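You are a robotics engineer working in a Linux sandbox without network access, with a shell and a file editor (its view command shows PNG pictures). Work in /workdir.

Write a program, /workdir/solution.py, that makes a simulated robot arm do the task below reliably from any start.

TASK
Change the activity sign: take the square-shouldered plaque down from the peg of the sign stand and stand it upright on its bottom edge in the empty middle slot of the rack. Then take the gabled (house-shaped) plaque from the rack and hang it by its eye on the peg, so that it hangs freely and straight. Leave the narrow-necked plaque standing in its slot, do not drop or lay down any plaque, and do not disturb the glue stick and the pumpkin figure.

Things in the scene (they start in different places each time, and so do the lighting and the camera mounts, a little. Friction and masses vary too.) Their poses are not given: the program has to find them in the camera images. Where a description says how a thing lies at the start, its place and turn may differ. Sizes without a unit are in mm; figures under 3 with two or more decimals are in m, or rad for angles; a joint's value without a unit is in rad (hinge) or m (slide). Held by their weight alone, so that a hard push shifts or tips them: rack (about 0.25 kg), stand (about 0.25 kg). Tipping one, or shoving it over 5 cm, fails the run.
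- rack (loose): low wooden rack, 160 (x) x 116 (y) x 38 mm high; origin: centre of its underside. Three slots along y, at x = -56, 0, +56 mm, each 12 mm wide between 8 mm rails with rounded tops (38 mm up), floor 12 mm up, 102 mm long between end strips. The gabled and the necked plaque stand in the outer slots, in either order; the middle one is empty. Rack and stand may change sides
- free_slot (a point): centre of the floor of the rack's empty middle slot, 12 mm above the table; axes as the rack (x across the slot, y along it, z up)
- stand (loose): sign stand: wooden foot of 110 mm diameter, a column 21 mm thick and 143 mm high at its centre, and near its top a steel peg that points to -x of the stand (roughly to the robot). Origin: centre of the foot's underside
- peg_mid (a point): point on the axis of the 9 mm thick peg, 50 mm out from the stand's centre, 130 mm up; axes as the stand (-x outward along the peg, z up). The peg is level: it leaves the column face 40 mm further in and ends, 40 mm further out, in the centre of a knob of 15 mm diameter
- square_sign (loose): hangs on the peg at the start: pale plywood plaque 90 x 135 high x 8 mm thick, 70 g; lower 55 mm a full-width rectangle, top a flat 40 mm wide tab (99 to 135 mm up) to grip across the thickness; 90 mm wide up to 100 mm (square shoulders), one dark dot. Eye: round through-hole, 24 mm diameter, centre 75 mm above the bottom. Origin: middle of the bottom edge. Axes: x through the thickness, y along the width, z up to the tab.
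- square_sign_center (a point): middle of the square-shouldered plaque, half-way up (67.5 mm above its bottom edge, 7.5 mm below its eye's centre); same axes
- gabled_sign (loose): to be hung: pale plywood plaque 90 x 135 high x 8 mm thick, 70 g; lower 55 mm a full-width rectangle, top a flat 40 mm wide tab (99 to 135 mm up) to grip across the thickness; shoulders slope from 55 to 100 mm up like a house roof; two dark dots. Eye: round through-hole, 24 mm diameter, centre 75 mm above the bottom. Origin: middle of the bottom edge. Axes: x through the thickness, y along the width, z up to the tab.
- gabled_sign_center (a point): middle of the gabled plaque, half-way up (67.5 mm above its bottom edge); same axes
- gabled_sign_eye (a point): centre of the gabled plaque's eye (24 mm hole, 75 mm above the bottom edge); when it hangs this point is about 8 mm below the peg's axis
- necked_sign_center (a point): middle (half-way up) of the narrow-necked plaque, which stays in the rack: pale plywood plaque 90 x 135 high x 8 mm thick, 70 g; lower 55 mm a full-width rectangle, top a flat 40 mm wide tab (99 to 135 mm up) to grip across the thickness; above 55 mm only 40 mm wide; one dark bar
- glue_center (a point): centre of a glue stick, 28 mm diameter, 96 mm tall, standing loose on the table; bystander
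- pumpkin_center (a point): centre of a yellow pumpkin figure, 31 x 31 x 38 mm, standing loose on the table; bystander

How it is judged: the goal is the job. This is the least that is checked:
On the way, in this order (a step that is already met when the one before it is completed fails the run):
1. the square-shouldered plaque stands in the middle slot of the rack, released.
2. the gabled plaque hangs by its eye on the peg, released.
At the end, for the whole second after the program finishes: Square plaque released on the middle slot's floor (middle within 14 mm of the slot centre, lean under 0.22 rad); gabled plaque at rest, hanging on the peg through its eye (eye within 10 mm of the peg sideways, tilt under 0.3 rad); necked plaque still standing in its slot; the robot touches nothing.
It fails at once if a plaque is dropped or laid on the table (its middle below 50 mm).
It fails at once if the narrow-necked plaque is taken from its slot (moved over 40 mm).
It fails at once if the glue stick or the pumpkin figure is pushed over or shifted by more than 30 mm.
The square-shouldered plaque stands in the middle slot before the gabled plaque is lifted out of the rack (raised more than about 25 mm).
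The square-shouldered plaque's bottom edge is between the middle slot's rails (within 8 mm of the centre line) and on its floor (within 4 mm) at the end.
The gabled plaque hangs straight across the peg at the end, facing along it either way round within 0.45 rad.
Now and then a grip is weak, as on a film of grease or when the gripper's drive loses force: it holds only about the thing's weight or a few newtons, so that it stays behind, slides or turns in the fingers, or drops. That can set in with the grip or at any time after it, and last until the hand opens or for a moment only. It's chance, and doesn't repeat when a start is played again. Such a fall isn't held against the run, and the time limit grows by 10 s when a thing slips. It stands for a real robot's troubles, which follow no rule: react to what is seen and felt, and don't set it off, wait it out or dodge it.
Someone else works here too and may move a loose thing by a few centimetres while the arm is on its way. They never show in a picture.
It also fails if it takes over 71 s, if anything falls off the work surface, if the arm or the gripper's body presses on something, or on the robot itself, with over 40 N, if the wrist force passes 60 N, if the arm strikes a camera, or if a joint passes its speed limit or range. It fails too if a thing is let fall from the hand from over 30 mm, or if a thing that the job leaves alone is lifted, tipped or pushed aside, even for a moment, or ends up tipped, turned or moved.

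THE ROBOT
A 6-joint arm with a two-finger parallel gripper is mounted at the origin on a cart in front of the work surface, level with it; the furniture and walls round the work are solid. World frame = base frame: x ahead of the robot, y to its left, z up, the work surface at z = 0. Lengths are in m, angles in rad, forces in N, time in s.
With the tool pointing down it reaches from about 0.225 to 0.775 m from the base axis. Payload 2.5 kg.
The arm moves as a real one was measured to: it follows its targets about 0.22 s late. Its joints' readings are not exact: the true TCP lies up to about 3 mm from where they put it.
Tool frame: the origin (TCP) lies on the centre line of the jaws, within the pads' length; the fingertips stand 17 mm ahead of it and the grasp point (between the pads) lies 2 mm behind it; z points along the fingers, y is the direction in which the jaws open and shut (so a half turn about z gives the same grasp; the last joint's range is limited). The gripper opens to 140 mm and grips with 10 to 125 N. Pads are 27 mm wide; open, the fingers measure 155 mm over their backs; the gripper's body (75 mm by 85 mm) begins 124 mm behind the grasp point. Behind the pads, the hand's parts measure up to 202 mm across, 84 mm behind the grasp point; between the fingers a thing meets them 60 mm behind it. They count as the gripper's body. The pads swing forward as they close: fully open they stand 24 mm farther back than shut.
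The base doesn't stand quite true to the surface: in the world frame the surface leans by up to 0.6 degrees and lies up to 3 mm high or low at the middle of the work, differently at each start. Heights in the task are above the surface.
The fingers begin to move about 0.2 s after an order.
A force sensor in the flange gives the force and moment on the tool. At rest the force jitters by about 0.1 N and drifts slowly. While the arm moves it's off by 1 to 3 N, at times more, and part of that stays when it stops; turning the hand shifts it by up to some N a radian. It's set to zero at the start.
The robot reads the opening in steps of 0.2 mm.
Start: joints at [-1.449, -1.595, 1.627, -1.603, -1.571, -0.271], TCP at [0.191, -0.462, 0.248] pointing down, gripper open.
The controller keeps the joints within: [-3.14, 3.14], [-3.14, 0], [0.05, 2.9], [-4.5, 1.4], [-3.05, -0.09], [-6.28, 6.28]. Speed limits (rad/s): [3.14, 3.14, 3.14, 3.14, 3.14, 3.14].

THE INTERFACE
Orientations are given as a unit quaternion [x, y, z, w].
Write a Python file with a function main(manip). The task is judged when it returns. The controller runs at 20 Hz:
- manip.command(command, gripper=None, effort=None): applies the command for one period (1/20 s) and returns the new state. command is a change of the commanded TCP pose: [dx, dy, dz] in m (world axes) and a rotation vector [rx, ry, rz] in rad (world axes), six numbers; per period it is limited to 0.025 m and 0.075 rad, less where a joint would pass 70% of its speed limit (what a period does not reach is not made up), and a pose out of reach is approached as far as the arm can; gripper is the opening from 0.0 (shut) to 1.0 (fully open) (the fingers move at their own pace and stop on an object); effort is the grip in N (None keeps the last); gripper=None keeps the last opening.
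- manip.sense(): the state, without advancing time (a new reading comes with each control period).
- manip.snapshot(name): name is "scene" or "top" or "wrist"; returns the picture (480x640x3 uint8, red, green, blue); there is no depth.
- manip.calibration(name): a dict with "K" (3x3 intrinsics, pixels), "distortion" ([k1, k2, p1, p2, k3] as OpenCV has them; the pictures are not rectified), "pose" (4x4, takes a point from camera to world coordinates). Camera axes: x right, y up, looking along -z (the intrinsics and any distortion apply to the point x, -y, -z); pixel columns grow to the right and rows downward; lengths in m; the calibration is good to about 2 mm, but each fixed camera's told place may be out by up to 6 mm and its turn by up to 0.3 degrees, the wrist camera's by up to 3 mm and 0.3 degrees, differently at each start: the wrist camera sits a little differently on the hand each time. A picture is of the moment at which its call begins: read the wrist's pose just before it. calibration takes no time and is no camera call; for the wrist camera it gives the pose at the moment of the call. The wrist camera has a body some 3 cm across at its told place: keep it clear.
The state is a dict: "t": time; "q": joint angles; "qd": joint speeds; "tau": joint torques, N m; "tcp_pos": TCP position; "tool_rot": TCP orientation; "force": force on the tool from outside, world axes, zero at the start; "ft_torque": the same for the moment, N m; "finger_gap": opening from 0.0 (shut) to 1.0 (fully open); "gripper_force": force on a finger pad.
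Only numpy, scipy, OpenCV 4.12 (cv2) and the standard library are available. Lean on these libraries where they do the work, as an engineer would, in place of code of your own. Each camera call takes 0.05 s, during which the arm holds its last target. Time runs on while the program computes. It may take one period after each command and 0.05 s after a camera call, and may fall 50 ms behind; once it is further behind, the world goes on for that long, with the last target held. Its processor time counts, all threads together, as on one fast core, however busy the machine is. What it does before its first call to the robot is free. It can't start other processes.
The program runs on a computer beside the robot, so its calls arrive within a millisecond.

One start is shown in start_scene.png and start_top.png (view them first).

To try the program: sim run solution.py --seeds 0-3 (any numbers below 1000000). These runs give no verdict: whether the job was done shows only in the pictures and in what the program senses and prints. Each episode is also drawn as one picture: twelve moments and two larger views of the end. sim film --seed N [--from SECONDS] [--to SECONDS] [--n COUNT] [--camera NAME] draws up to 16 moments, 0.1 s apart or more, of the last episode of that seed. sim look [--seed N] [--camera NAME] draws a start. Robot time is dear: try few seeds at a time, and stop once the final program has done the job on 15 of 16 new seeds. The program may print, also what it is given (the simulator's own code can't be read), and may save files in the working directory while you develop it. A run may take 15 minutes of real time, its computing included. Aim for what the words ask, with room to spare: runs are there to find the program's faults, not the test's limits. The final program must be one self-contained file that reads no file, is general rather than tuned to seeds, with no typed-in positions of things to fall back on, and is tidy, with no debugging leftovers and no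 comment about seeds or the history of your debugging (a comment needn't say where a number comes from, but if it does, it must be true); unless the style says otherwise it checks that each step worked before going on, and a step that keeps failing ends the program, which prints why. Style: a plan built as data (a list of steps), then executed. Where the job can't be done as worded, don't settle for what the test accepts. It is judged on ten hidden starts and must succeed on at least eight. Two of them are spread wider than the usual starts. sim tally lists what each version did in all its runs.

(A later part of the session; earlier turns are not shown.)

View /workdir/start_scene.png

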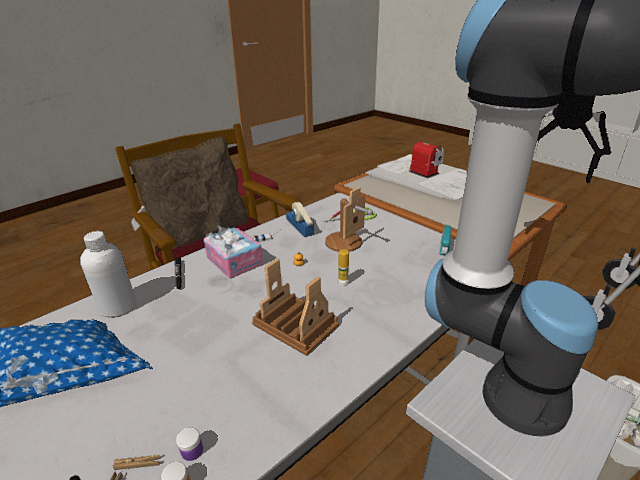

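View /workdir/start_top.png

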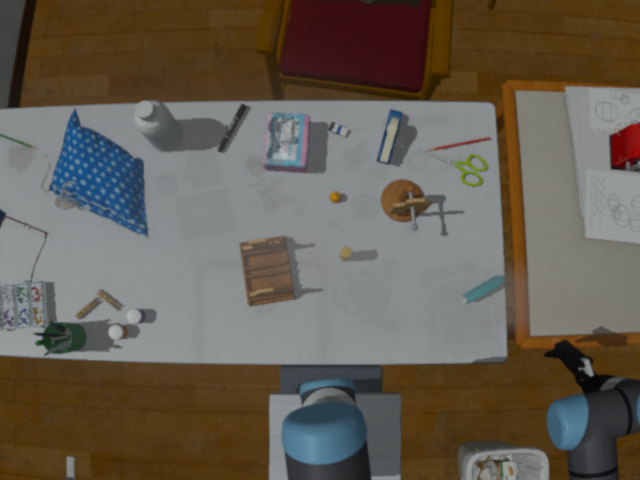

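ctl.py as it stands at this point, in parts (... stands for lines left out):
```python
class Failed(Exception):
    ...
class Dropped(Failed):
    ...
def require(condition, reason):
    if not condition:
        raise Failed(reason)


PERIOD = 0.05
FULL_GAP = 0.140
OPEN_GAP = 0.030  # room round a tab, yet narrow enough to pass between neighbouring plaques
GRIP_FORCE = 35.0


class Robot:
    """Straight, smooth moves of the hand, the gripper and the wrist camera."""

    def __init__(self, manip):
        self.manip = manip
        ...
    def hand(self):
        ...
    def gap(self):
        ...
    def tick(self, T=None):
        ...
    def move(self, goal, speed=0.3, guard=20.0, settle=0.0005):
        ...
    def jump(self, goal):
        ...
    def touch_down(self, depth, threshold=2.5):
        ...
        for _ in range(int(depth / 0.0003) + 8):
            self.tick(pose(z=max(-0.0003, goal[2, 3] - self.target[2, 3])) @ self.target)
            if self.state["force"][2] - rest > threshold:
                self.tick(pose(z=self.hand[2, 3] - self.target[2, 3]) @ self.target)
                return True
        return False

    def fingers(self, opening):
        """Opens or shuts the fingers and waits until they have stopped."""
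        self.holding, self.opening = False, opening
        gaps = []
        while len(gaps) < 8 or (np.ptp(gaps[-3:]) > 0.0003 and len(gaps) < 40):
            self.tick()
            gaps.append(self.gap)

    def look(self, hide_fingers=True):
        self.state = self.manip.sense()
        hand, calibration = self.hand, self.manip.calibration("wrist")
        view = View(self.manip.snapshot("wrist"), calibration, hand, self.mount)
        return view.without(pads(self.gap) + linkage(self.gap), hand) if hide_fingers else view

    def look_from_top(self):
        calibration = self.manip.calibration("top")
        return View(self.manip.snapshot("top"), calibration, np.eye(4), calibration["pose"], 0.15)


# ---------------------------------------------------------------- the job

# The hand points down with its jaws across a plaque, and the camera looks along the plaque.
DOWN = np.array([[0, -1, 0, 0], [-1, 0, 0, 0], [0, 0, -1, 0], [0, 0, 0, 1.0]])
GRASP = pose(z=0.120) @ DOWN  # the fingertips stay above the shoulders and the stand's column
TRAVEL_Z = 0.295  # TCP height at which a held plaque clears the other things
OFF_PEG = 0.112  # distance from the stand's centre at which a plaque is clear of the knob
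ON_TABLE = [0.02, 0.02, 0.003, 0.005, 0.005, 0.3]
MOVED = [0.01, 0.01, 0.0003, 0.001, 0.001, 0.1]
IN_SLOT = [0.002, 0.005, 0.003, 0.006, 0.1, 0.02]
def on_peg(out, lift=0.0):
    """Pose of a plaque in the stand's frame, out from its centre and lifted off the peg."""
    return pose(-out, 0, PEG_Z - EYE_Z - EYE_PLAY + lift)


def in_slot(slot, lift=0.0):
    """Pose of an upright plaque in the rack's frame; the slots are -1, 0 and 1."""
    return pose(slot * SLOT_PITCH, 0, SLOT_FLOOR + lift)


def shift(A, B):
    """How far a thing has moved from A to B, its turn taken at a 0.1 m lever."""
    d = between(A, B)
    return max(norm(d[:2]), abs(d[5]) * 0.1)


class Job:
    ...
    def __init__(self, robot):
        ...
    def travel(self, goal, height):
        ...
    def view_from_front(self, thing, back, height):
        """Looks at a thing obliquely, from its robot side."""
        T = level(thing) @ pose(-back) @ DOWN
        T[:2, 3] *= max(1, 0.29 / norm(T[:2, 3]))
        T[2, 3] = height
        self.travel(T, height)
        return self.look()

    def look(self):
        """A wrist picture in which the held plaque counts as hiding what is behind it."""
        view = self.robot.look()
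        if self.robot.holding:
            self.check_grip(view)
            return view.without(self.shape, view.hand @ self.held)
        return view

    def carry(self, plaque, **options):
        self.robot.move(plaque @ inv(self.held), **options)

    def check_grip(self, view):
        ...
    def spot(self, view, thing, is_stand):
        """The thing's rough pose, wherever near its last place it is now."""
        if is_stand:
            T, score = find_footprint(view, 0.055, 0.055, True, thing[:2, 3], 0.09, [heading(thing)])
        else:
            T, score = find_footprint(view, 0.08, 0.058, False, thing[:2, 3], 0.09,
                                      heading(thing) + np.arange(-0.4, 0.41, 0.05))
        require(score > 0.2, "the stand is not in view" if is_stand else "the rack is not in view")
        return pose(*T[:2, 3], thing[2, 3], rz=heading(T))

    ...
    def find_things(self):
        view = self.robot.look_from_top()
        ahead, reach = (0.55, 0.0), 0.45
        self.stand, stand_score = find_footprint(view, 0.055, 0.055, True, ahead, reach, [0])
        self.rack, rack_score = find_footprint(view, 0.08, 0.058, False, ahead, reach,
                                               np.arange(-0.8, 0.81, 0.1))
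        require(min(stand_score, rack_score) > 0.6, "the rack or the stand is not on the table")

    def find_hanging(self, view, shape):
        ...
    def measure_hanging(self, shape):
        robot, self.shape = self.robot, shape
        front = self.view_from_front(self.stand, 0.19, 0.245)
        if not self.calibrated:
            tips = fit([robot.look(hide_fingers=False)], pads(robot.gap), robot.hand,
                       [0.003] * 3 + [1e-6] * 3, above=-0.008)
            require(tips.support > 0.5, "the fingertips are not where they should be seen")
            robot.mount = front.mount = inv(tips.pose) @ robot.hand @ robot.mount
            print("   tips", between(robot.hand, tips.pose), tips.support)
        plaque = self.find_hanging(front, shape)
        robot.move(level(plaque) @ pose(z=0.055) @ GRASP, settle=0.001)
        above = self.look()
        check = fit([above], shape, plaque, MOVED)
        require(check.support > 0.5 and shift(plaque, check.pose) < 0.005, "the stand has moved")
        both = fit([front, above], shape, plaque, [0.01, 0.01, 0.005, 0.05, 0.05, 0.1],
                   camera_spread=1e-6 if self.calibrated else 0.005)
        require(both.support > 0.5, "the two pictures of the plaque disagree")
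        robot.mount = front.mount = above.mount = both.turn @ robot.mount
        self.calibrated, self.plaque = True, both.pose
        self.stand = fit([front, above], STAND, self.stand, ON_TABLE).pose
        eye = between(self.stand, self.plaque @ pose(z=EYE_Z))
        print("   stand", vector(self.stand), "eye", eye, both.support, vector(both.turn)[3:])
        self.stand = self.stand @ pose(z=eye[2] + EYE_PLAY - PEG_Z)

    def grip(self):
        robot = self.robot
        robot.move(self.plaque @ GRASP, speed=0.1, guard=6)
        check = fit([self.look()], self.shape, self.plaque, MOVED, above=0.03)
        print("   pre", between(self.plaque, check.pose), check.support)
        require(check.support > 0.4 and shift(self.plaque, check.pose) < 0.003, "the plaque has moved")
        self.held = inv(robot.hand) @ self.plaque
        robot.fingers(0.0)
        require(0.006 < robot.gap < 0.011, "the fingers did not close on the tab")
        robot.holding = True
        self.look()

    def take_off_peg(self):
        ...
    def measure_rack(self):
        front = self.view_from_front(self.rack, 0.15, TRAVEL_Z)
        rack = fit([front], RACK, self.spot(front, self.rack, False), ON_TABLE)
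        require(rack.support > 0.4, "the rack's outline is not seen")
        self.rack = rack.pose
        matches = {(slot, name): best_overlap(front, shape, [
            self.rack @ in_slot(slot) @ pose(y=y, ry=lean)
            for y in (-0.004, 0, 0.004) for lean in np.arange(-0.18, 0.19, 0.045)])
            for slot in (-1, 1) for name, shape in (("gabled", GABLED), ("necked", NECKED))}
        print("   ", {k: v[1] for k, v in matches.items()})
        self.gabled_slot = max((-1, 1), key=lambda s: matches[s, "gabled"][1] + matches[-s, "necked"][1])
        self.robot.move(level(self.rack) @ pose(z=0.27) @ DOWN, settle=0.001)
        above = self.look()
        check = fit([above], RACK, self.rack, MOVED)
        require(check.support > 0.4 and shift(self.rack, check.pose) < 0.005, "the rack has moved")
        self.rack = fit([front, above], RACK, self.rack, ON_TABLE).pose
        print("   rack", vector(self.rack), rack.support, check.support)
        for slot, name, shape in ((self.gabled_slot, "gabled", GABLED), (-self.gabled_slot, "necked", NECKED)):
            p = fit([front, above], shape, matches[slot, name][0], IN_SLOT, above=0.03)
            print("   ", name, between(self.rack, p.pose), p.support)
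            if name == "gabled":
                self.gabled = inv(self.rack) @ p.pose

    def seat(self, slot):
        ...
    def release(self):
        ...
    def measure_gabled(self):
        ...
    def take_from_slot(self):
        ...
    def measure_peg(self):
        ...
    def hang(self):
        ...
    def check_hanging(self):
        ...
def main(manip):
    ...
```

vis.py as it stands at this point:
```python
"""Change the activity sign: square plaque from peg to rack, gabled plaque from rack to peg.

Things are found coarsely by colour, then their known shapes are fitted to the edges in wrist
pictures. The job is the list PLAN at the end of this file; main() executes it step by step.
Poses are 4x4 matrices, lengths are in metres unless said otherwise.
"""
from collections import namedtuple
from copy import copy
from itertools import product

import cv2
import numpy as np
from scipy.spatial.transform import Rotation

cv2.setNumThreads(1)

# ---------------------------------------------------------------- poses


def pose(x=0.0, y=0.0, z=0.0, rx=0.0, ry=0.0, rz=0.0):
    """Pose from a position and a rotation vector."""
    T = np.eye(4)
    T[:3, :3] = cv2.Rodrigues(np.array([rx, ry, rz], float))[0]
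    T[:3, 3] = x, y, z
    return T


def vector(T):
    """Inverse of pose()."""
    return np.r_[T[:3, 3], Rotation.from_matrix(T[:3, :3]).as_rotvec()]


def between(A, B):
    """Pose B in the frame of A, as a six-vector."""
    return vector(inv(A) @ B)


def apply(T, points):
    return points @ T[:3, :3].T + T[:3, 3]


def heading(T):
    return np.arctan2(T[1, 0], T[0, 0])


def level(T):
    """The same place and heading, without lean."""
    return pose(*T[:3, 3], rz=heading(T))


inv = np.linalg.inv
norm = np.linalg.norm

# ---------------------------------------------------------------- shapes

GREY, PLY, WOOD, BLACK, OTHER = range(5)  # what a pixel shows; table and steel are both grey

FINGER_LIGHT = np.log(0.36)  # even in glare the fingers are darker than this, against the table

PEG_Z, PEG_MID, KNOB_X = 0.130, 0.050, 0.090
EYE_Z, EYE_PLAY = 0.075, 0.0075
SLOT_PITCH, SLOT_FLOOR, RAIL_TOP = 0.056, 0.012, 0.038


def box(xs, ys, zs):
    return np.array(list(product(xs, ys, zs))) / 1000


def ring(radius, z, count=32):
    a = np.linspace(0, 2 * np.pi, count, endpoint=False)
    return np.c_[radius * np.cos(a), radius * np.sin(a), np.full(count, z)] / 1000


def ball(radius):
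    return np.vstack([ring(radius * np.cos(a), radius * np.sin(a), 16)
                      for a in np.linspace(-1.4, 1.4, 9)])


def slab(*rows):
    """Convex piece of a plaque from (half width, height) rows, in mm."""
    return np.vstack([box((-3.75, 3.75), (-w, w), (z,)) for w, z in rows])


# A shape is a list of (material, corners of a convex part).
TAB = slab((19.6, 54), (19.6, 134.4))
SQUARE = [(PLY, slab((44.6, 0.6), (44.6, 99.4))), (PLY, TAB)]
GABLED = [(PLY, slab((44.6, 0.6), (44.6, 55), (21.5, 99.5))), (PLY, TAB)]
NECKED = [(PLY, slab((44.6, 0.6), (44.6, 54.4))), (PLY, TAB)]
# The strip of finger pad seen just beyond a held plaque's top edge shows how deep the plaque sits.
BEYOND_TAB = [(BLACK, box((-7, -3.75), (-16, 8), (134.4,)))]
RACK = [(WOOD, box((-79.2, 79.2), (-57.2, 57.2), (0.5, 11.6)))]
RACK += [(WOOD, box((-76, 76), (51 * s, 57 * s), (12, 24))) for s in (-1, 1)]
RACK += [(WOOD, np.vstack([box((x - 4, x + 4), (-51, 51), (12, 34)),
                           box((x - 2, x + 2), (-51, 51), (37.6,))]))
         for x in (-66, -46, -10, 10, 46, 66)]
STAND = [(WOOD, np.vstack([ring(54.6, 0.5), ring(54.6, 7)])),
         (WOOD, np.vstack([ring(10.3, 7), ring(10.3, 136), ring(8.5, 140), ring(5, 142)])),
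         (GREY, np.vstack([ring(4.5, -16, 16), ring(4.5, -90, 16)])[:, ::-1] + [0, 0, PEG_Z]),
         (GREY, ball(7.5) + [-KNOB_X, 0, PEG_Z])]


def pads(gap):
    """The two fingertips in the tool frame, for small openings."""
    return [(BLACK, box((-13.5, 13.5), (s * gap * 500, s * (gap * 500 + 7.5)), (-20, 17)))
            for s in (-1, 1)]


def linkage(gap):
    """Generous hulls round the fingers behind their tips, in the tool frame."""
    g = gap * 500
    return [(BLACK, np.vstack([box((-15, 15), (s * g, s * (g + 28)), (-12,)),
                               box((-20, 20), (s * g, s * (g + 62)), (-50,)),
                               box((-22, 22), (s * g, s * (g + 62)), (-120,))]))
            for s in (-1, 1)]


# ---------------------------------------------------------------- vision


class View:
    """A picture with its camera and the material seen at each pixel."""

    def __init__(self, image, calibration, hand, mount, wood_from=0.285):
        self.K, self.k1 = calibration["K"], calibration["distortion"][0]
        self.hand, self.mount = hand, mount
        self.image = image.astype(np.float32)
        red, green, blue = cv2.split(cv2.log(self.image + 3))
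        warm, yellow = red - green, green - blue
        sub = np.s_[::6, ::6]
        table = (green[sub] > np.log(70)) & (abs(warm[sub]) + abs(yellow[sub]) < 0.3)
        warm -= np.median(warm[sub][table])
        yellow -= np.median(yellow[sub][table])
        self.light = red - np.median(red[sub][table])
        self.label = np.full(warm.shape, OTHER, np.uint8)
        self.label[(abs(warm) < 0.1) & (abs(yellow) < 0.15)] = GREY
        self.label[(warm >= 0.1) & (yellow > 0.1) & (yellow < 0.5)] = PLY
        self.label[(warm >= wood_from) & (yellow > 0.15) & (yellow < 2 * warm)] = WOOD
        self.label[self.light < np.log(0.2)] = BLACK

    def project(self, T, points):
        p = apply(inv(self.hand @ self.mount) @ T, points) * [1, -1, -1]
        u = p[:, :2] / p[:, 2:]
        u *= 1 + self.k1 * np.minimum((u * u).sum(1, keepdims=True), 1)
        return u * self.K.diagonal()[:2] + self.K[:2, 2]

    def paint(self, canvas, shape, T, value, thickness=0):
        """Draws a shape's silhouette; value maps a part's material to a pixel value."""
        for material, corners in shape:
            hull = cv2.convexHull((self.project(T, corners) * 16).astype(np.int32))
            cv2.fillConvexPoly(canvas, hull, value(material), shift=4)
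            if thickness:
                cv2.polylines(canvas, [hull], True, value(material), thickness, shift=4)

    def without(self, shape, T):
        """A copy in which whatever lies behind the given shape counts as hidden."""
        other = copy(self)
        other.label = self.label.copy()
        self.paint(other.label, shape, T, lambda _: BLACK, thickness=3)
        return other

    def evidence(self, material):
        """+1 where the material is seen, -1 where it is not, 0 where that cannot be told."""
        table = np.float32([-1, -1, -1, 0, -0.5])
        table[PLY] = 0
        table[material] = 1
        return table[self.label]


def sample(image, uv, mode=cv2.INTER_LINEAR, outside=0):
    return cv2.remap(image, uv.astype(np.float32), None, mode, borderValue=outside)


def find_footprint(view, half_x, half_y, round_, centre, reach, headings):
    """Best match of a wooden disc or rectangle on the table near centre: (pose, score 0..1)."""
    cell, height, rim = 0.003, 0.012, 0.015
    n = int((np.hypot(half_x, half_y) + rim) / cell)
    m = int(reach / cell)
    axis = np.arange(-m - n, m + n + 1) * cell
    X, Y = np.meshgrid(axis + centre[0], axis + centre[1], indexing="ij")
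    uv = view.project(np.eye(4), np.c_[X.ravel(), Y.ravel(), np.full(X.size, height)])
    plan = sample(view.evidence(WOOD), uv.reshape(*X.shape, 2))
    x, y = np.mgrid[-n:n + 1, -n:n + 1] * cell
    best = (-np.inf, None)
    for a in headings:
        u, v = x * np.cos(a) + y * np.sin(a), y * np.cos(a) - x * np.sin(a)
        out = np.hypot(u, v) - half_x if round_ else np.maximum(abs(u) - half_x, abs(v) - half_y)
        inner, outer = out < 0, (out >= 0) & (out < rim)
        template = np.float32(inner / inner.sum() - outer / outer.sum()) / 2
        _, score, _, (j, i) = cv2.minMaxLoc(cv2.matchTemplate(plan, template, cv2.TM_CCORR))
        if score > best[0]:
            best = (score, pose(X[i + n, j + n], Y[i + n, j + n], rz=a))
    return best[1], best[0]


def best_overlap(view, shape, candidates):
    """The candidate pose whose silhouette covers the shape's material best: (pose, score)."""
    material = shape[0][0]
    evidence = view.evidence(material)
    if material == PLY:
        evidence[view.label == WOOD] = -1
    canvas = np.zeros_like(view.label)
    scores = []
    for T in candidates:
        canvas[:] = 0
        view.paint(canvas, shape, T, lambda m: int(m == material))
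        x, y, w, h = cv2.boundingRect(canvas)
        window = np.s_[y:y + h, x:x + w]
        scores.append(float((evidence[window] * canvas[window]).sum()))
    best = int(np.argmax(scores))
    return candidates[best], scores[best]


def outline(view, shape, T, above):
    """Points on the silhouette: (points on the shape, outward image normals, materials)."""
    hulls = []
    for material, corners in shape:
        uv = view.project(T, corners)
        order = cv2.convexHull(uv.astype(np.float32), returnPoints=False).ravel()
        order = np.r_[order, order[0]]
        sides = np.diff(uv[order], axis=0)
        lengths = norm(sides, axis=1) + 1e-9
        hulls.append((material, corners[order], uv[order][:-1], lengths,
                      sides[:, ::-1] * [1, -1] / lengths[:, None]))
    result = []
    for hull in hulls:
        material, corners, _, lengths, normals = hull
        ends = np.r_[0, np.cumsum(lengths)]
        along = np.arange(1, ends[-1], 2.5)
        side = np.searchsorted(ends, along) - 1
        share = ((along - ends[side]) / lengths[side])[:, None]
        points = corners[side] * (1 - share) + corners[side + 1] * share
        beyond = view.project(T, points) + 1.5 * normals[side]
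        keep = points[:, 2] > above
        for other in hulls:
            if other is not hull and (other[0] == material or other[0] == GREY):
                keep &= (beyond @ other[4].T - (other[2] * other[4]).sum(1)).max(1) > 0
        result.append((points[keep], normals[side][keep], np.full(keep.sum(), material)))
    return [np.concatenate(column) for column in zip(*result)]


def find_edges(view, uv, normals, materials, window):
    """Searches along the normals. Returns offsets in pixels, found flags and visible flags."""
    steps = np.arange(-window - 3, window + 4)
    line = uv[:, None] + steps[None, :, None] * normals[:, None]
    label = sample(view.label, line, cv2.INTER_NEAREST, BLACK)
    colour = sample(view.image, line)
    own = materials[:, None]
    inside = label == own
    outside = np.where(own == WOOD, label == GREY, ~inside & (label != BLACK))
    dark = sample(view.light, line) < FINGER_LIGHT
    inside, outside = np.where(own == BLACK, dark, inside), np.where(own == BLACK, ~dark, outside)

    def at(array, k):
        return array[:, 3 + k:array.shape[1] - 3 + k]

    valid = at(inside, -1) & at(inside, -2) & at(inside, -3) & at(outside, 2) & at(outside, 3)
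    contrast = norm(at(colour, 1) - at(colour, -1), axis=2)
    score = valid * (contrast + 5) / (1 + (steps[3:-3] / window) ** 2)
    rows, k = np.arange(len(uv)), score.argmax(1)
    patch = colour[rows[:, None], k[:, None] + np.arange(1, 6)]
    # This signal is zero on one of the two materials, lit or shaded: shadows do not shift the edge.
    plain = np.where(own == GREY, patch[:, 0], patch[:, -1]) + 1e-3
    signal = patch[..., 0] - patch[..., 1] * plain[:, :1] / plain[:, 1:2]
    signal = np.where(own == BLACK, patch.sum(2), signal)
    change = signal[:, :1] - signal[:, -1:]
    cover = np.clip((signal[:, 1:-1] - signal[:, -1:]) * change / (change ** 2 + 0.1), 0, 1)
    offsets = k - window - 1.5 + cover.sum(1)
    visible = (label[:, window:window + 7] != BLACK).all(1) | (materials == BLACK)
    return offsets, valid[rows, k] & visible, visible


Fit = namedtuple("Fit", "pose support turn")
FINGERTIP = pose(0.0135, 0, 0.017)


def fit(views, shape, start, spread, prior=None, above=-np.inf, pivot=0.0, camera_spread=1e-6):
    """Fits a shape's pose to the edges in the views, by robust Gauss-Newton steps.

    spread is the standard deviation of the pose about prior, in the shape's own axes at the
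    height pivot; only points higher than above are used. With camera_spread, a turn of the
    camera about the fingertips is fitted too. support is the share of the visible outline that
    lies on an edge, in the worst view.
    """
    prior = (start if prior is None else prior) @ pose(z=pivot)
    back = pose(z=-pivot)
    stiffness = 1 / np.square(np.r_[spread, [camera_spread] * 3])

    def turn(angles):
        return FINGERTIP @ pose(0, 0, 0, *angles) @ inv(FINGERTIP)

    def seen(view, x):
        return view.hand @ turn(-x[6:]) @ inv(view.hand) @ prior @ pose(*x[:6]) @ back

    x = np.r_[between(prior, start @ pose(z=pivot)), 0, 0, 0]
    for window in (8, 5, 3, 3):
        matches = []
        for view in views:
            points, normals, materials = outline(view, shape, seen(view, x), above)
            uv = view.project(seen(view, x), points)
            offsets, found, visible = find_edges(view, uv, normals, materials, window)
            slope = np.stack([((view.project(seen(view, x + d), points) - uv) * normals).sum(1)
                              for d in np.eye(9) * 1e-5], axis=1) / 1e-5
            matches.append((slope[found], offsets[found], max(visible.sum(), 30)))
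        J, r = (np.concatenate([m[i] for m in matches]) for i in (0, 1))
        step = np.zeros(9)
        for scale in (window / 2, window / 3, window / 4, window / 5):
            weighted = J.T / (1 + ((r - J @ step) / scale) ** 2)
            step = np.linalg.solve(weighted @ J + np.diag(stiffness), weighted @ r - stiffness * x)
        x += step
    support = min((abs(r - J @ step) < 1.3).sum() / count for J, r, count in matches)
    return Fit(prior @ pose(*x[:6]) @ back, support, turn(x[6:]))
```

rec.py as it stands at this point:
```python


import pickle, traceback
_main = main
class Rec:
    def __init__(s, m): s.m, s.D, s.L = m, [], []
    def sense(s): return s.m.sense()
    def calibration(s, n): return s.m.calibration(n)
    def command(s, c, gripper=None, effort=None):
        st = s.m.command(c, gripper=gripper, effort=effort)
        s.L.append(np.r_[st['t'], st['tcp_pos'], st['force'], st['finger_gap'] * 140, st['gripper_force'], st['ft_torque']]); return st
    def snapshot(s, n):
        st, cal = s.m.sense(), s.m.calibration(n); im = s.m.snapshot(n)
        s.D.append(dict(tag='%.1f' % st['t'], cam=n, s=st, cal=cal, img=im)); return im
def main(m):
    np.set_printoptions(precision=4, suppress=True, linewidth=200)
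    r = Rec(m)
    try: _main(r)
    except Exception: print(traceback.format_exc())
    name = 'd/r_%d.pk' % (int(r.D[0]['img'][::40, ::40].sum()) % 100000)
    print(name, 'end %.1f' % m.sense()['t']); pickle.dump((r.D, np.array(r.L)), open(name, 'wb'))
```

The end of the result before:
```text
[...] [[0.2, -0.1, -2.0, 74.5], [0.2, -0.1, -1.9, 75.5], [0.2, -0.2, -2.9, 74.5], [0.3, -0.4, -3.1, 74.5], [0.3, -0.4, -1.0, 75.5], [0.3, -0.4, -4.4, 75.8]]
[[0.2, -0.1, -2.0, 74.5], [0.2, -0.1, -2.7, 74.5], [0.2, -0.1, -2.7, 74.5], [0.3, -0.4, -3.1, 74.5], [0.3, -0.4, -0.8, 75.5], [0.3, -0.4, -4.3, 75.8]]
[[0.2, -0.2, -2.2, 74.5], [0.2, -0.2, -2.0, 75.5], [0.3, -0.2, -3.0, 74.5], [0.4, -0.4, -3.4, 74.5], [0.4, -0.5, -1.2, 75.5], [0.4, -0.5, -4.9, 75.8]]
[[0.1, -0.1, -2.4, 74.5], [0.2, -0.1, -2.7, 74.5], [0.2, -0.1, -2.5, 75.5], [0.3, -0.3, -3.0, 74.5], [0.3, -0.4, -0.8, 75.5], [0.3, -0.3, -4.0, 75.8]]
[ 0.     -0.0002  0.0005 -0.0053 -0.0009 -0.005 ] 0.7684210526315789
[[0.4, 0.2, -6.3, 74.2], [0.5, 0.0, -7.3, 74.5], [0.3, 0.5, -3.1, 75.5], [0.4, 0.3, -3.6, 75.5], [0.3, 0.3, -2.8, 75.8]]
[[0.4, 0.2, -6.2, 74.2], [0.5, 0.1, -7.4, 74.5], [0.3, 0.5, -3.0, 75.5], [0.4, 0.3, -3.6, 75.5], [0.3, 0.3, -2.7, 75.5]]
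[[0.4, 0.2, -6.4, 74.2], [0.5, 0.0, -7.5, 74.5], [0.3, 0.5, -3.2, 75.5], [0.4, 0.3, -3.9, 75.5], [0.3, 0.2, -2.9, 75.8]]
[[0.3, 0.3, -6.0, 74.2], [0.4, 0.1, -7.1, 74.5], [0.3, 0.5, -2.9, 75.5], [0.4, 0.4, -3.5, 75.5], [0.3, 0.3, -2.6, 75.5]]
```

```bash
cd /workdir; python3 - <<'E'
s=open('ctl.py').read()
s=s[:s.index("# ---------------------------------------------------------------- the job")]
a=s.index("    def move(");b=s.index("    def jump(")
s=s[:a]+'''    def move(self, goal, speed=0.25, guard=20.0, settle=0.0005, arc=False):
        """Moves to goal, straight or in an arc round the base, and waits until within settle.

        Backs off and fails if the force changes by more than guard.
        """
        start, rest = self.target, self.state["force"]
        way = between(start, goal)
        radii = norm(start[:2, 3]), norm(goal[:2, 3])
        bearings = np.arctan2(start[1, 3], start[0, 3]), np.arctan2(goal[1, 3], goal[0, 3])

        def path(s):
            T = start @ pose(*way * s)
            if arc:
                radius, bearing = np.interp(s, (0, 1), radii), np.interp(s, (0, 1), bearings)
                T[:2, 3] = radius * np.cos(bearing), radius * np.sin(bearing)
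            return T

        distance = norm(path(0.55)[:3, 3] - path(0.45)[:3, 3]) * 10
        duration = max(distance / speed, norm(way[3:]) / 0.8, np.sqrt(distance / 0.25), 0.1)
        count = int(duration / PERIOD) + 1
        trail = [self.hand]
        for i in range(1, count + 1 + (25 if settle else 0)):
            u = min(i / count, 1)
            self.tick(path(u * u * (3 - 2 * u)))
            trail.append(self.hand)
            if norm(self.state["force"] - rest) > guard:
                self.jump(trail[max(len(trail) - 5, 0)])
                raise Failed("the hand met something on its way")
            error = between(self.hand, goal)
            if u == 1 and norm(error[:3]) < settle and norm(error[3:]) < 6 * settle:
                return
        if settle and norm(error[:3]) > 0.003:
            self.target = self.hand
            raise Failed("the hand did not reach its target")

'''+s[b:]
a=s.index("    def look(self, hide");b=s.index("    def look_from_top")
s=s[:a]+'''    def look(self):
        self.state = self.manip.sense()
        hand, calibration = self.hand, self.manip.calibration("wrist")
        return View(self.manip.snapshot("wrist"), calibration, hand, self.mount)

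'''+s[b:]
s=s.replace("GRIP_FORCE = 35.0\n","GRIP_FORCE, FIRM_FORCE = 35.0, 100.0\n")
s=s.replace("self.holding, self.opening = False, opening","self.holding, self.opening, self.effort = False, opening, effort").replace("def fingers(self, opening):","def fingers(self, opening, effort=GRIP_FORCE):")
open('rob.py','w').write(s)
E
cat > job.py <<'E'
# ---------------------------------------------------------------- the job

# The hand points down with its jaws across a plaque, and the camera looks along the plaque.
DOWN = np.array([[0, -1, 0, 0], [-1, 0, 0, 0], [0, 0, -1, 0], [0, 0, 0, 1.0]])
GRIP_Z = 0.120  # up the plaque: the fingertips stay above the shoulders and the stand's column
GRASP = pose(z=GRIP_Z) @ DOWN
HOVER = pose(z=0.055)
CLEAR_Z = 0.175  # whatever the hand carries passes this high, above rack and stand
BEFORE_KNOB, OFF_PEG = 0.074, 0.112  # a plaque's distance from the stand's centre

# Standard deviations for fit(): x, y, z, and the turns about them.
ON_TABLE = [0.02, 0.02, 0.003, 0.005, 0.005, 0.3]
SHIFTED = [0.01, 0.01, 0.0003, 0.001, 0.001, 0.1]
HANGING = [0.01, 0.01, 0.005, 0.05, 0.05, 0.1]
STANDING = [0.002, 0.005, 0.0003, 0.004, 0.1, 0.02]
JUST_GRIPPED = [0.001, 0.001, 0.001, 0.005, 0.01, 0.01]
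SLIPPED = [0.0001, 0.004, 0.02, 0.1, 0.003, 0.001]


def on_peg(out, lift=0.0):
    """Pose of a plaque in the stand's frame, out from its centre and lifted off the peg."""
    return pose(-out, 0, PEG_Z - EYE_Z - EYE_PLAY + lift)


def in_slot(slot, lift=0.0):
    """Pose of an upright plaque in the rack's frame; the slots are -1, 0 and 1."""
    return pose(slot * SLOT_PITCH, 0, SLOT_FLOOR + lift)


def shift(A, B):
    """How far a thing has moved from A to B, its turn taken at a 0.1 m lever."""
    d = between(A, B)
    return max(norm(d[:2]), abs(d[5]) * 0.1)


class Job:
    """What is known of the scene, and the actions that the plan is made of."""

    def __init__(self, robot):
        self.robot = robot
        self.calibrated = False
        self.stand = self.rack = None  # poses in the world
        self.gabled_slot = None
        self.shape = None  # the plaque being handled
        self.plaque = None  # its pose in the world before the grip
        self.held = None  # its pose in the tool frame after the grip
        self.slipped = False  # whether it has moved in the fingers since

    # ---- moving

    def clear_height(self):
        """TCP height for travelling."""
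        return CLEAR_Z + (norm(self.held[:3, 3]) if self.robot.holding else 0.07)

    def rise(self, height):
        robot = self.robot
        if robot.target[2, 3] < height - 0.02:
            robot.move(pose(z=height - robot.target[2, 3]) @ robot.target, settle=0)

    def view_from_front(self, thing, back):
        """Travels to the robot's side of a thing and looks at it obliquely."""
        T = level(thing) @ pose(-back) @ DOWN
        T[:2, 3] *= max(1, 0.27 / norm(T[:2, 3]))
        T[2, 3] = self.clear_height()
        self.rise(T[2, 3])
        self.robot.move(T, settle=0.001, arc=True)
        return self.look()

    def carry(self, plaque, **options):
        """Moves the held plaque to the given pose."""
        self.robot.move(plaque @ inv(self.held), **options)

    def in_hand(self):
        """Pose of the held plaque in the world."""
        return self.robot.hand @ self.held

    # ---- seeing

    def look(self):
        """A wrist picture with the hand and its load masked out; checks the grip on the way."""
        robot = self.robot
        view = robot.look()
        if robot.holding:
            self.follow_slip(view)
            view = view.without(self.shape, self.in_hand())
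        return view.without(pads(robot.gap) + linkage(robot.gap), view.hand)

    def fit_held(self, view, spread):
        view = copy(view)
        view.label = np.where(view.light < FINGER_LIGHT, np.uint8(BLACK), view.label)
        return fit([view], self.shape + BEYOND_TAB, self.in_hand(), spread, pivot=GRIP_Z)

    def follow_slip(self, view):
        """Notices the plaque moving in the fingers, grips harder and keeps track of it."""
        seen = self.fit_held(view, SLIPPED)
        eye = pose(z=EYE_Z)
        moved = between(self.in_hand() @ eye, seen.pose @ eye)
        DBG("grip", moved[1:4] * 1000, seen.support)
        if seen.support > 0.35 and (self.slipped or norm(moved[1:3]) > 0.002 or abs(moved[3]) > 0.03):
            if not self.slipped:
                print("the plaque has slipped in the fingers")
            self.held, self.slipped = inv(view.hand) @ seen.pose, True
            self.robot.effort = FIRM_FORCE

    def spot_stand(self, view):
        """The foot's rough place, wherever near its last place it is now."""
        T, score = find_footprint(view, FOOT, self.stand[:2, 3], 0.1, [0])
        DBG("spot stand", score)
        require(score > 0.2, "the stand is not in view")
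        return pose(*T[:2, 3], self.stand[2, 3])

    def spot_rack(self, view):
        """The rack's pose, wherever near its last place it is now."""
        T, score = find_footprint(view, BOARD, self.rack[:2, 3], 0.1,
                                  heading(self.rack) + np.arange(-0.4, 0.41, 0.05))
        require(score > 0.2, "the rack is not in view")
        start = self.rack @ level(inv(self.rack) @ pose(*T[:2, 3], self.rack[2, 3], rz=heading(T)))
        rack = fit([view], RACK, start, SHIFTED if self.gabled_slot else ON_TABLE)
        DBG("spot rack", score, rack.support, between(self.rack, rack.pose))
        require(rack.support > 0.35, "the rack's outline is not seen")
        return rack.pose

    @staticmethod
    def confirm(view, shape, T, tolerance, name, above=-np.inf):
        """The refined pose of a thing that must still be where it was."""
        seen = fit([view], shape, T, SHIFTED, above=above)
        DBG("confirm", name, between(T, seen.pose), seen.support)
        require(seen.support > 0.4 and shift(T, seen.pose) < tolerance, f"the {name} has moved")
        return seen.pose

    def find_hanging(self, view, shape):
        """The hanging plaque's pose from one oblique picture; updates the stand's."""
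        foot = self.spot_stand(view)
        self.stand = foot @ pose(rz=heading(self.stand))
        rough, _ = best_overlap(view, shape, [foot @ pose(rz=a) @ on_peg(out)
                                              for a in np.arange(-0.91, 0.92, 0.07)
                                              for out in np.arange(0.018, 0.085, 0.006)])
        plaque = fit([view], shape, rough, HANGING)
        DBG("hanging", plaque.support)
        require(plaque.support > 0.55, "the plaque is not seen on the peg")
        self.stand = fit([view], STAND, foot @ pose(rz=heading(plaque.pose)), ON_TABLE).pose
        return plaque.pose

    def match_standing(self, view, shape, slot):
        """Rough pose of a plaque in a slot, and how well it matches the picture."""
        return best_overlap(view, shape, [self.rack @ in_slot(slot) @ pose(y=y, ry=lean)
                                          for y in (0, -0.004, 0.004)
                                          for lean in np.arange(-0.18, 0.19, 0.03)])

    def calibrate_on_fingertips(self):
        """Corrects the wrist camera's told place by where it sees the fingertips."""
        robot = self.robot
        view = robot.look()
        tips = fit([view], pads(robot.gap), view.hand, [0.003] * 3 + [1e-6] * 3, above=-0.008)
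        DBG("tips", between(view.hand, tips.pose), tips.support)
        require(tips.support > 0.5, "the fingertips are not seen where they should be")
        robot.mount = inv(tips.pose) @ view.hand @ robot.mount

    # ---- actions

    def find_things(self):
        view = self.robot.look_from_top()
        ahead, reach = (0.55, 0.0), 0.45  # all that the arm can reach in front of it
        self.stand, stand_score = find_footprint(view, FOOT, ahead, reach, [0])
        self.rack, rack_score = find_footprint(view, BOARD, ahead, reach, np.arange(-0.9, 0.91, 0.1))
        DBG("top", vector(self.stand), stand_score, vector(self.rack), rack_score)
        require(min(stand_score, rack_score) > 0.55, "the rack or the stand is not on the table")

    def measure_hanging(self, shape):
        """Measures plaque and stand from the front and from above, and stays over the tab."""
        robot, self.shape = self.robot, shape
        front = self.view_from_front(self.stand, 0.19)
        if not self.calibrated:
            self.calibrate_on_fingertips()
            front = self.look()
        plaque = self.find_hanging(front, shape)
        robot.move(level(plaque) @ HOVER @ GRASP, settle=0.001)
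        above = self.look()
        self.confirm(above, shape, plaque, 0.005, "plaque")
        both = fit([front, above], shape, plaque, HANGING,
                   camera_spread=1e-6 if self.calibrated else 0.005)
        require(both.support > 0.55, "the two pictures of the plaque disagree")
        robot.mount = front.mount = above.mount = both.turn @ robot.mount
        self.calibrated, self.plaque = True, both.pose
        stand = fit([front, above], STAND, self.stand, ON_TABLE).pose
        eye = between(stand @ on_peg(0), self.plaque @ pose(z=EYE_Z) @ pose(z=-EYE_Z))
        DBG("stand", vector(stand), "eye", eye, both.support, vector(both.turn)[3:])
        require(abs(eye[2]) < 0.005, "the plaque does not hang on the peg")
        self.stand = stand @ pose(z=eye[2])  # the hanging plaque shows the peg's height best

    def measure_standing(self, shape, slot):
        """Measures the rack and a plaque in it from above, and stays over the tab."""
        robot, self.shape = self.robot, shape
        for _ in range(3):
            robot.move(level(self.rack @ in_slot(slot)) @ HOVER @ GRASP, settle=0.001)
            view, before = self.look(), self.rack
            self.rack = self.spot_rack(view)
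            if shift(before, self.rack) < 0.01:
                break
        seen = fit([view], shape, self.match_standing(view, shape, slot)[0], STANDING, above=0.03)
        offset = between(self.rack @ in_slot(slot), seen.pose)
        DBG("standing", offset, seen.support)
        require(seen.support > 0.55 and abs(offset[0]) < 0.006 and abs(offset[1]) < 0.01
                and abs(offset[4]) < 0.22, "the plaque is not seen standing in its slot")
        self.plaque = seen.pose

    def measure_gabled(self):
        self.measure_standing(GABLED, self.gabled_slot)

    def grip(self):
        robot = self.robot
        over = self.plaque @ HOVER @ GRASP
        if norm(between(robot.target, over)[:2]) > 0.005:
            robot.move(over, settle=0.002)
        robot.move(self.plaque @ GRASP, speed=0.1, guard=6)
        self.confirm(self.look(), self.shape, self.plaque, 0.003, "plaque", above=0.03)
        self.held, self.slipped = inv(robot.hand) @ self.plaque, False
        robot.fingers(0.0)
        require(0.005 < robot.gap < 0.011, "the fingers did not close on the tab")
        robot.holding = True
        view = robot.look()
        seen = self.fit_held(view, JUST_GRIPPED)
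        DBG("gripped", between(self.in_hand(), seen.pose), seen.support, robot.gap, robot.state["gripper_force"])
        require(seen.support > 0.35, "the plaque is not seen in the fingers")
        self.held = inv(view.hand) @ seen.pose

    def check_lifted(self):
        self.look()
        require(not self.slipped, "the grip does not hold")

    def draw_to_knob(self):
        """Lifts the eye clear of the peg and draws the plaque out as far as the knob."""
        robot = self.robot
        robot.move(pose(z=EYE_PLAY) @ robot.target, guard=6, settle=0.001)
        self.check_lifted()
        self.slide_along_peg(BEFORE_KNOB, settle=0.002)
        self.check_lifted()

    def slide_along_peg(self, out, settle):
        now = -between(self.stand, self.robot.target @ self.held)[0]
        self.robot.move(pose(*self.stand[:3, 0] * (now - out)) @ self.robot.target,
                        speed=0.08, guard=5, settle=settle)

    def pass_knob(self):
        self.slide_along_peg(OFF_PEG, settle=0.003)

    def measure_rack(self):
        """Measures the rack from the front and from above, and tells its two plaques apart."""
        front = self.view_from_front(self.rack, 0.15)
        self.rack = self.spot_rack(front)
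        lead = sum(slot * (self.match_standing(front, GABLED, slot)[1]
                           - self.match_standing(front, NECKED, slot)[1]) for slot in (-1, 1))
        DBG("lead", lead)
        require(self.gabled_slot or abs(lead) > 60, "the two plaques cannot be told apart")
        self.carry(level(self.rack) @ pose(z=CLEAR_Z - 0.015), settle=0.001)
        above = self.look()
        self.confirm(above, RACK, self.rack, 0.005, "rack")
        self.rack = fit([front, above], RACK, self.rack, ON_TABLE).pose
        self.gabled_slot = self.gabled_slot or int(np.sign(lead))

    def seat(self):
        """Lowers the held plaque into the middle slot until its floor is felt."""
        self.carry(self.rack @ in_slot(0, 0.036), speed=0.15, guard=6, settle=0.001)
        self.rack = self.confirm(self.look(), RACK, self.rack, 0.004, "rack")
        self.carry(self.rack @ in_slot(0, 0.030), guard=6, settle=0.001)
        self.carry(self.rack @ in_slot(0, 0.003), speed=0.04, guard=6)
        felt = self.robot.touch_down(0.008)
        self.look()
        height = between(self.rack @ in_slot(0), self.in_hand())[2]
        DBG("floor", felt, height)
        require((felt or self.slipped) and abs(height) < 0.004, "the slot's floor was not reached")
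        if not self.slipped:
            self.rack = self.rack @ pose(z=height)

    def let_go(self):
        self.robot.fingers(OPEN_GAP)
        self.robot.move(self.robot.target @ inv(DOWN) @ HOVER @ DOWN, settle=0.003)

    def set_down(self):
        """Lets go of a plaque that is still on its peg or in its slot, where it was gripped."""
        if self.robot.holding:
            self.robot.move(pose(z=self.plaque[2, 3] + 0.001 - self.in_hand()[2, 3]) @ self.robot.target)
        self.let_go()

    def lift_in_slot(self):
        """Stands the gripped plaque upright and lifts it a little, still between the rails."""
        along = between(self.rack, self.plaque)[1]
        self.carry(self.rack @ in_slot(self.gabled_slot, 0.012) @ pose(y=along), guard=6, settle=0.001)
        self.check_lifted()

    def face_peg(self):
        """Measures the bare stand from the front, then brings the eye before the knob."""
        front = self.view_from_front(self.stand, 0.19)
        foot = self.spot_stand(front) @ pose(rz=heading(self.stand))
        rough, _ = best_overlap(front, STAND, [foot @ pose(rz=a) for a in np.arange(-0.5, 0.51, 0.05)])
        stand = fit([front], STAND, self.stand @ level(inv(self.stand) @ rough), SHIFTED)
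        DBG("bare stand", between(self.stand, stand.pose), stand.support)
        require(stand.support > 0.5, "the stand's outline is not seen")
        self.stand = stand.pose
        if between(self.stand, self.in_hand())[0] > -OFF_PEG - 0.02:
            self.carry(self.stand @ on_peg(OFF_PEG + 0.02) @ pose(z=CLEAR_Z - on_peg(0)[2, 3]), settle=0)
        self.carry(self.stand @ on_peg(OFF_PEG, EYE_PLAY), speed=0.2, guard=6)
        self.stand = self.confirm(self.look(), STAND, self.stand, 0.005, "stand")

    def thread(self):
        """Passes the eye over the knob and checks that this did not push the stand."""
        self.carry(self.stand @ on_peg(OFF_PEG - 0.006, EYE_PLAY), guard=6, settle=0.001)
        self.carry(self.stand @ on_peg(KNOB_X - 0.001, EYE_PLAY), speed=0.04, guard=5, settle=0.001)
        self.stand = self.confirm(self.look(), STAND, self.stand, 0.002, "stand")

    def back_off(self):
        self.pass_knob()

    def lower_onto_peg(self):
        self.carry(self.stand @ on_peg(BEFORE_KNOB, EYE_PLAY), speed=0.06, guard=5, settle=0)
        self.carry(self.stand @ on_peg(PEG_MID, 0.003), speed=0.06, guard=5)
        self.stand = self.confirm(self.look(), STAND, self.stand, 0.004, "stand")
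        felt = self.robot.touch_down(0.008, threshold=2.0)
        self.look()
        height = between(self.stand @ on_peg(PEG_MID), self.in_hand())[2]
        DBG("peg", felt, height)
        require((felt or self.slipped) and abs(height) < 0.005, "the peg was not felt in the eye")

    def check_hanging(self):
        plaque = self.find_hanging(self.view_from_front(self.stand, 0.19), GABLED)
        offset = between(self.stand @ pose(z=PEG_Z - EYE_PLAY), plaque @ pose(z=EYE_Z))
        DBG("final", offset)
        require(norm(offset[1:3]) < 0.008 and norm(offset[3:]) < 0.2, "the plaque hangs askew")


# ---------------------------------------------------------------- the plan

# When a step fails, its undo action runs and the plan resumes at the step named by resume.
Step = namedtuple("Step", "name action args undo resume", defaults=((), None, None))
MAX_FAILURES = 4

PLAN = [
    Step("find rack and stand", Job.find_things),
    Step("measure square", Job.measure_hanging, (SQUARE,)),
    Step("grip square", Job.grip, undo=Job.let_go, resume="measure square"),
    Step("draw square to knob", Job.draw_to_knob, undo=Job.set_down, resume="measure square"),
    Step("take square off peg", Job.pass_knob),
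    Step("measure rack", Job.measure_rack),
    Step("seat square", Job.seat, resume="measure rack"),
    Step("release square", Job.let_go),
    Step("check square", Job.measure_standing, (SQUARE, 0)),
    Step("measure gabled", Job.measure_gabled),
    Step("grip gabled", Job.grip, undo=Job.let_go, resume="measure gabled"),
    Step("lift gabled", Job.lift_in_slot, undo=Job.set_down, resume="measure gabled"),
    Step("face peg", Job.face_peg),
    Step("thread gabled", Job.thread, undo=Job.back_off, resume="face peg"),
    Step("lower gabled", Job.lower_onto_peg),
    Step("release gabled", Job.let_go),
    Step("check gabled", Job.check_hanging),
]


def main(manip):
    job = Job(Robot(manip))
    names = [step.name for step in PLAN]
    failures = dict.fromkeys(names, 0)
    index = 0
    while index < len(PLAN):
        step = PLAN[index]
        DBG("== %.1f" % job.robot.state["t"], step.name)
        try:
            step.action(job, *step.args)
            index += 1
        except Failed as failure:
            print(f"{step.name}: {failure}")
            failures[step.name] += 1
            if failures[step.name] >= MAX_FAILURES or isinstance(failure, Dropped):
                print(f"giving up: '{step.name}' keeps failing")
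                job.rise(0.3); job.robot.look()
                return
            if step.undo:
                step.undo(job)
            index = names.index(step.resume or step.name)
    print("the sign is changed")
E
python3 - <<'E'
s=open('/workdir/vis.py').read()
a=s.index("def find_footprint");b=s.index("def best_overlap")
s=s[:a]+'''def find_footprint(view, polygon, centre, reach, headings, material=WOOD):
    """Best match of a flat polygon on the table within reach of centre: (pose, score up to 1)."""
    cell, height, rim = 0.003, 0.01, 5
    n = int(norm(polygon, axis=1).max() / cell) + rim + 1
    m = int(reach / cell)
    axis = np.arange(-m - n, m + n + 1) * cell
    X, Y = np.meshgrid(axis + centre[0], axis + centre[1])
    uv = view.project(np.eye(4), np.c_[X.ravel(), Y.ravel(), np.full(X.size, height)])
    plan = sample(view.evidence(material), uv.reshape(*X.shape, 2))
    best = (-np.inf, None)
    for a in headings:
        corners = apply(pose(rz=a), polygon)[:, :2] / cell + n
        inner = cv2.fillPoly(np.zeros((2 * n + 1,) * 2, np.float32), [np.int32(corners * 16)], 1, shift=4)
        outer = cv2.dilate(inner, cv2.getStructuringElement(cv2.MORPH_ELLIPSE, (2 * rim + 1,) * 2)) - inner
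        template = (inner / inner.sum() - outer / outer.sum()) / 2
        _, score, _, (j, i) = cv2.minMaxLoc(cv2.matchTemplate(plan, template, cv2.TM_CCORR))
        if score > best[0]:
            best = (score, pose(X[i + n, j + n], Y[i + n, j + n], rz=a))
    return best[1], best[0]


'''+s[b:]
s=s.replace("\n\ndef pads(","""FOOT = ring(54, 0)
BOARD = box((-79, 79), (-57, 57), (0,))[[0, 1, 3, 2]]


def pads(""",1).replace("PEG_Z])]\n\nFOOT","PEG_Z])]\nFOOT")
open('/workdir/vis.py','w').write(s)
s=open('/workdir/rec.py').read()
s=s.replace("_main = main\n","""_main = main
LOG = []
def DBG(*a): LOG.append(' '.join('%.4g' % x if isinstance(x, float) else str(x) for x in a))
def print(*a, _p=print): _p(*a); DBG('!!', *a)
""").replace("pickle.dump(","open(name[:-2]+'txt','w').write('\\n'.join(LOG)); pickle.dump(")
open('/workdir/rec.py','w').write(s)
E
cat > build.sh <<'E'
cat vis.py rob.py job.py > lib.py; cat lib.py rec.py > dev.py; grep -v '^ *DBG(' lib.py > solution.py
E
sh build.sh; sim run dev.py --seeds 3-10
```

```bash
cd /workdir; for s in $(seq 100 135); do sim look --seed $s --camera top; done | awk '{print $2}' > looks.txt; python3 -c "
import cv2,numpy as np
I=[cv2.imread(f.strip())[130:340,170:490] for f in open('looks.txt')]
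cv2.imwrite('m.png',np.vstack([np.hstack(I[i:i+6]) for i in range(0,36,6)]))"
```

View /workdir/m.png

```text
seed 3: ran (33.3 s)
  peaks (forces smoothed over 0.04 s; joint_speed as a share of its limit): {'wrist_N': 7.42, 'joint_speed': 0.36}
  printed:
    the sign is changed
    d/r_57721.pk end 32.0
seed 4: ran (31.4 s)
  peaks (forces smoothed over 0.04 s; joint_speed as a share of its limit): {'wrist_N': 5.43, 'joint_speed': 0.33}
  printed:
    the sign is changed
    d/r_60306.pk end 30.1
seed 5: ran (36.4 s, 0.05 s of it while the program computed)
  peaks (forces smoothed over 0.04 s; joint_speed as a share of its limit): {'wrist_N': 7.85, 'joint_speed': 0.33}
  printed:
    measure square: the two pictures of the plaque disagree
    the sign is changed
    d/r_60498.pk end 35.0
seed 6: ran (61.4 s)
  peaks (forces smoothed over 0.04 s; joint_speed as a share of its limit): {'wrist_N': 6.31, 'joint_speed': 0.36}
  printed:
    the plaque has slipped in the fingers
    draw square to knob: the grip does not hold
    the plaque has slipped in the fingers
    seat square: the slot's floor was not reached
    seat square: the slot's floor was not reached
    seat square: the slot's floor was not reached
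    the sign is changed
    d/r_51126.pk end 60.1
seed 7: ran (30.8 s)
  peaks (forces smoothed over 0.04 s; joint_speed as a share of its limit): {'wrist_N': 6.29, 'joint_speed': 0.32}
  printed:
    the sign is changed
    d/r_51711.pk end 29.5
seed 8: ran (4.55 s)
  peaks (forces smoothed over 0.04 s; joint_speed as a share of its limit): {'wrist_N': 1.22, 'joint_speed': 0.37}
  printed:
    measure square: the plaque is not seen on the peg
    measure square: the plaque is not seen on the peg
    measure square: the plaque is not seen on the peg
    measure square: the plaque is not seen on the peg
    giving up: 'measure square' keeps failing
    d/r_61912.pk end 3.2
seed 9: ran (13.05 s)
  peaks (forces smoothed over 0.04 s; joint_speed as a share of its limit): {'wrist_N': 1.79, 'joint_speed': 0.3}
  printed:
    measure rack: the rack's outline is not seen
    measure rack: the rack's outline is not seen
    measure rack: the rack's outline is not seen
    measure rack: the rack's outline is not seen
    giving up: 'measure rack' keeps failing
    d/r_57241.pk end 11.8
seed 10: ran (30.8 s)
  peaks (forces smoothed over 0.04 s; joint_speed as a share of its limit): {'wrist_N': 8.08, 'joint_speed': 0.4}
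  printed:
    the sign is changed
    d/r_62719.pk end 29.5
seed 3 drawn, picture: /workdir/pics/film_14_3.png
seed 4 drawn, picture: /workdir/pics/film_14_4.png
seed 5 drawn, picture: /workdir/pics/film_14_5.png
seed 6 drawn, picture: /workdir/pics/film_14_6.png
seed 7 drawn, picture: /workdir/pics/film_14_7.png
seed 8 drawn, picture: /workdir/pics/film_14_8.png
seed 9 drawn, picture: /workdir/pics/film_14_9.png
seed 10 drawn, picture: /workdir/pics/film_14_10.png
8 run
```

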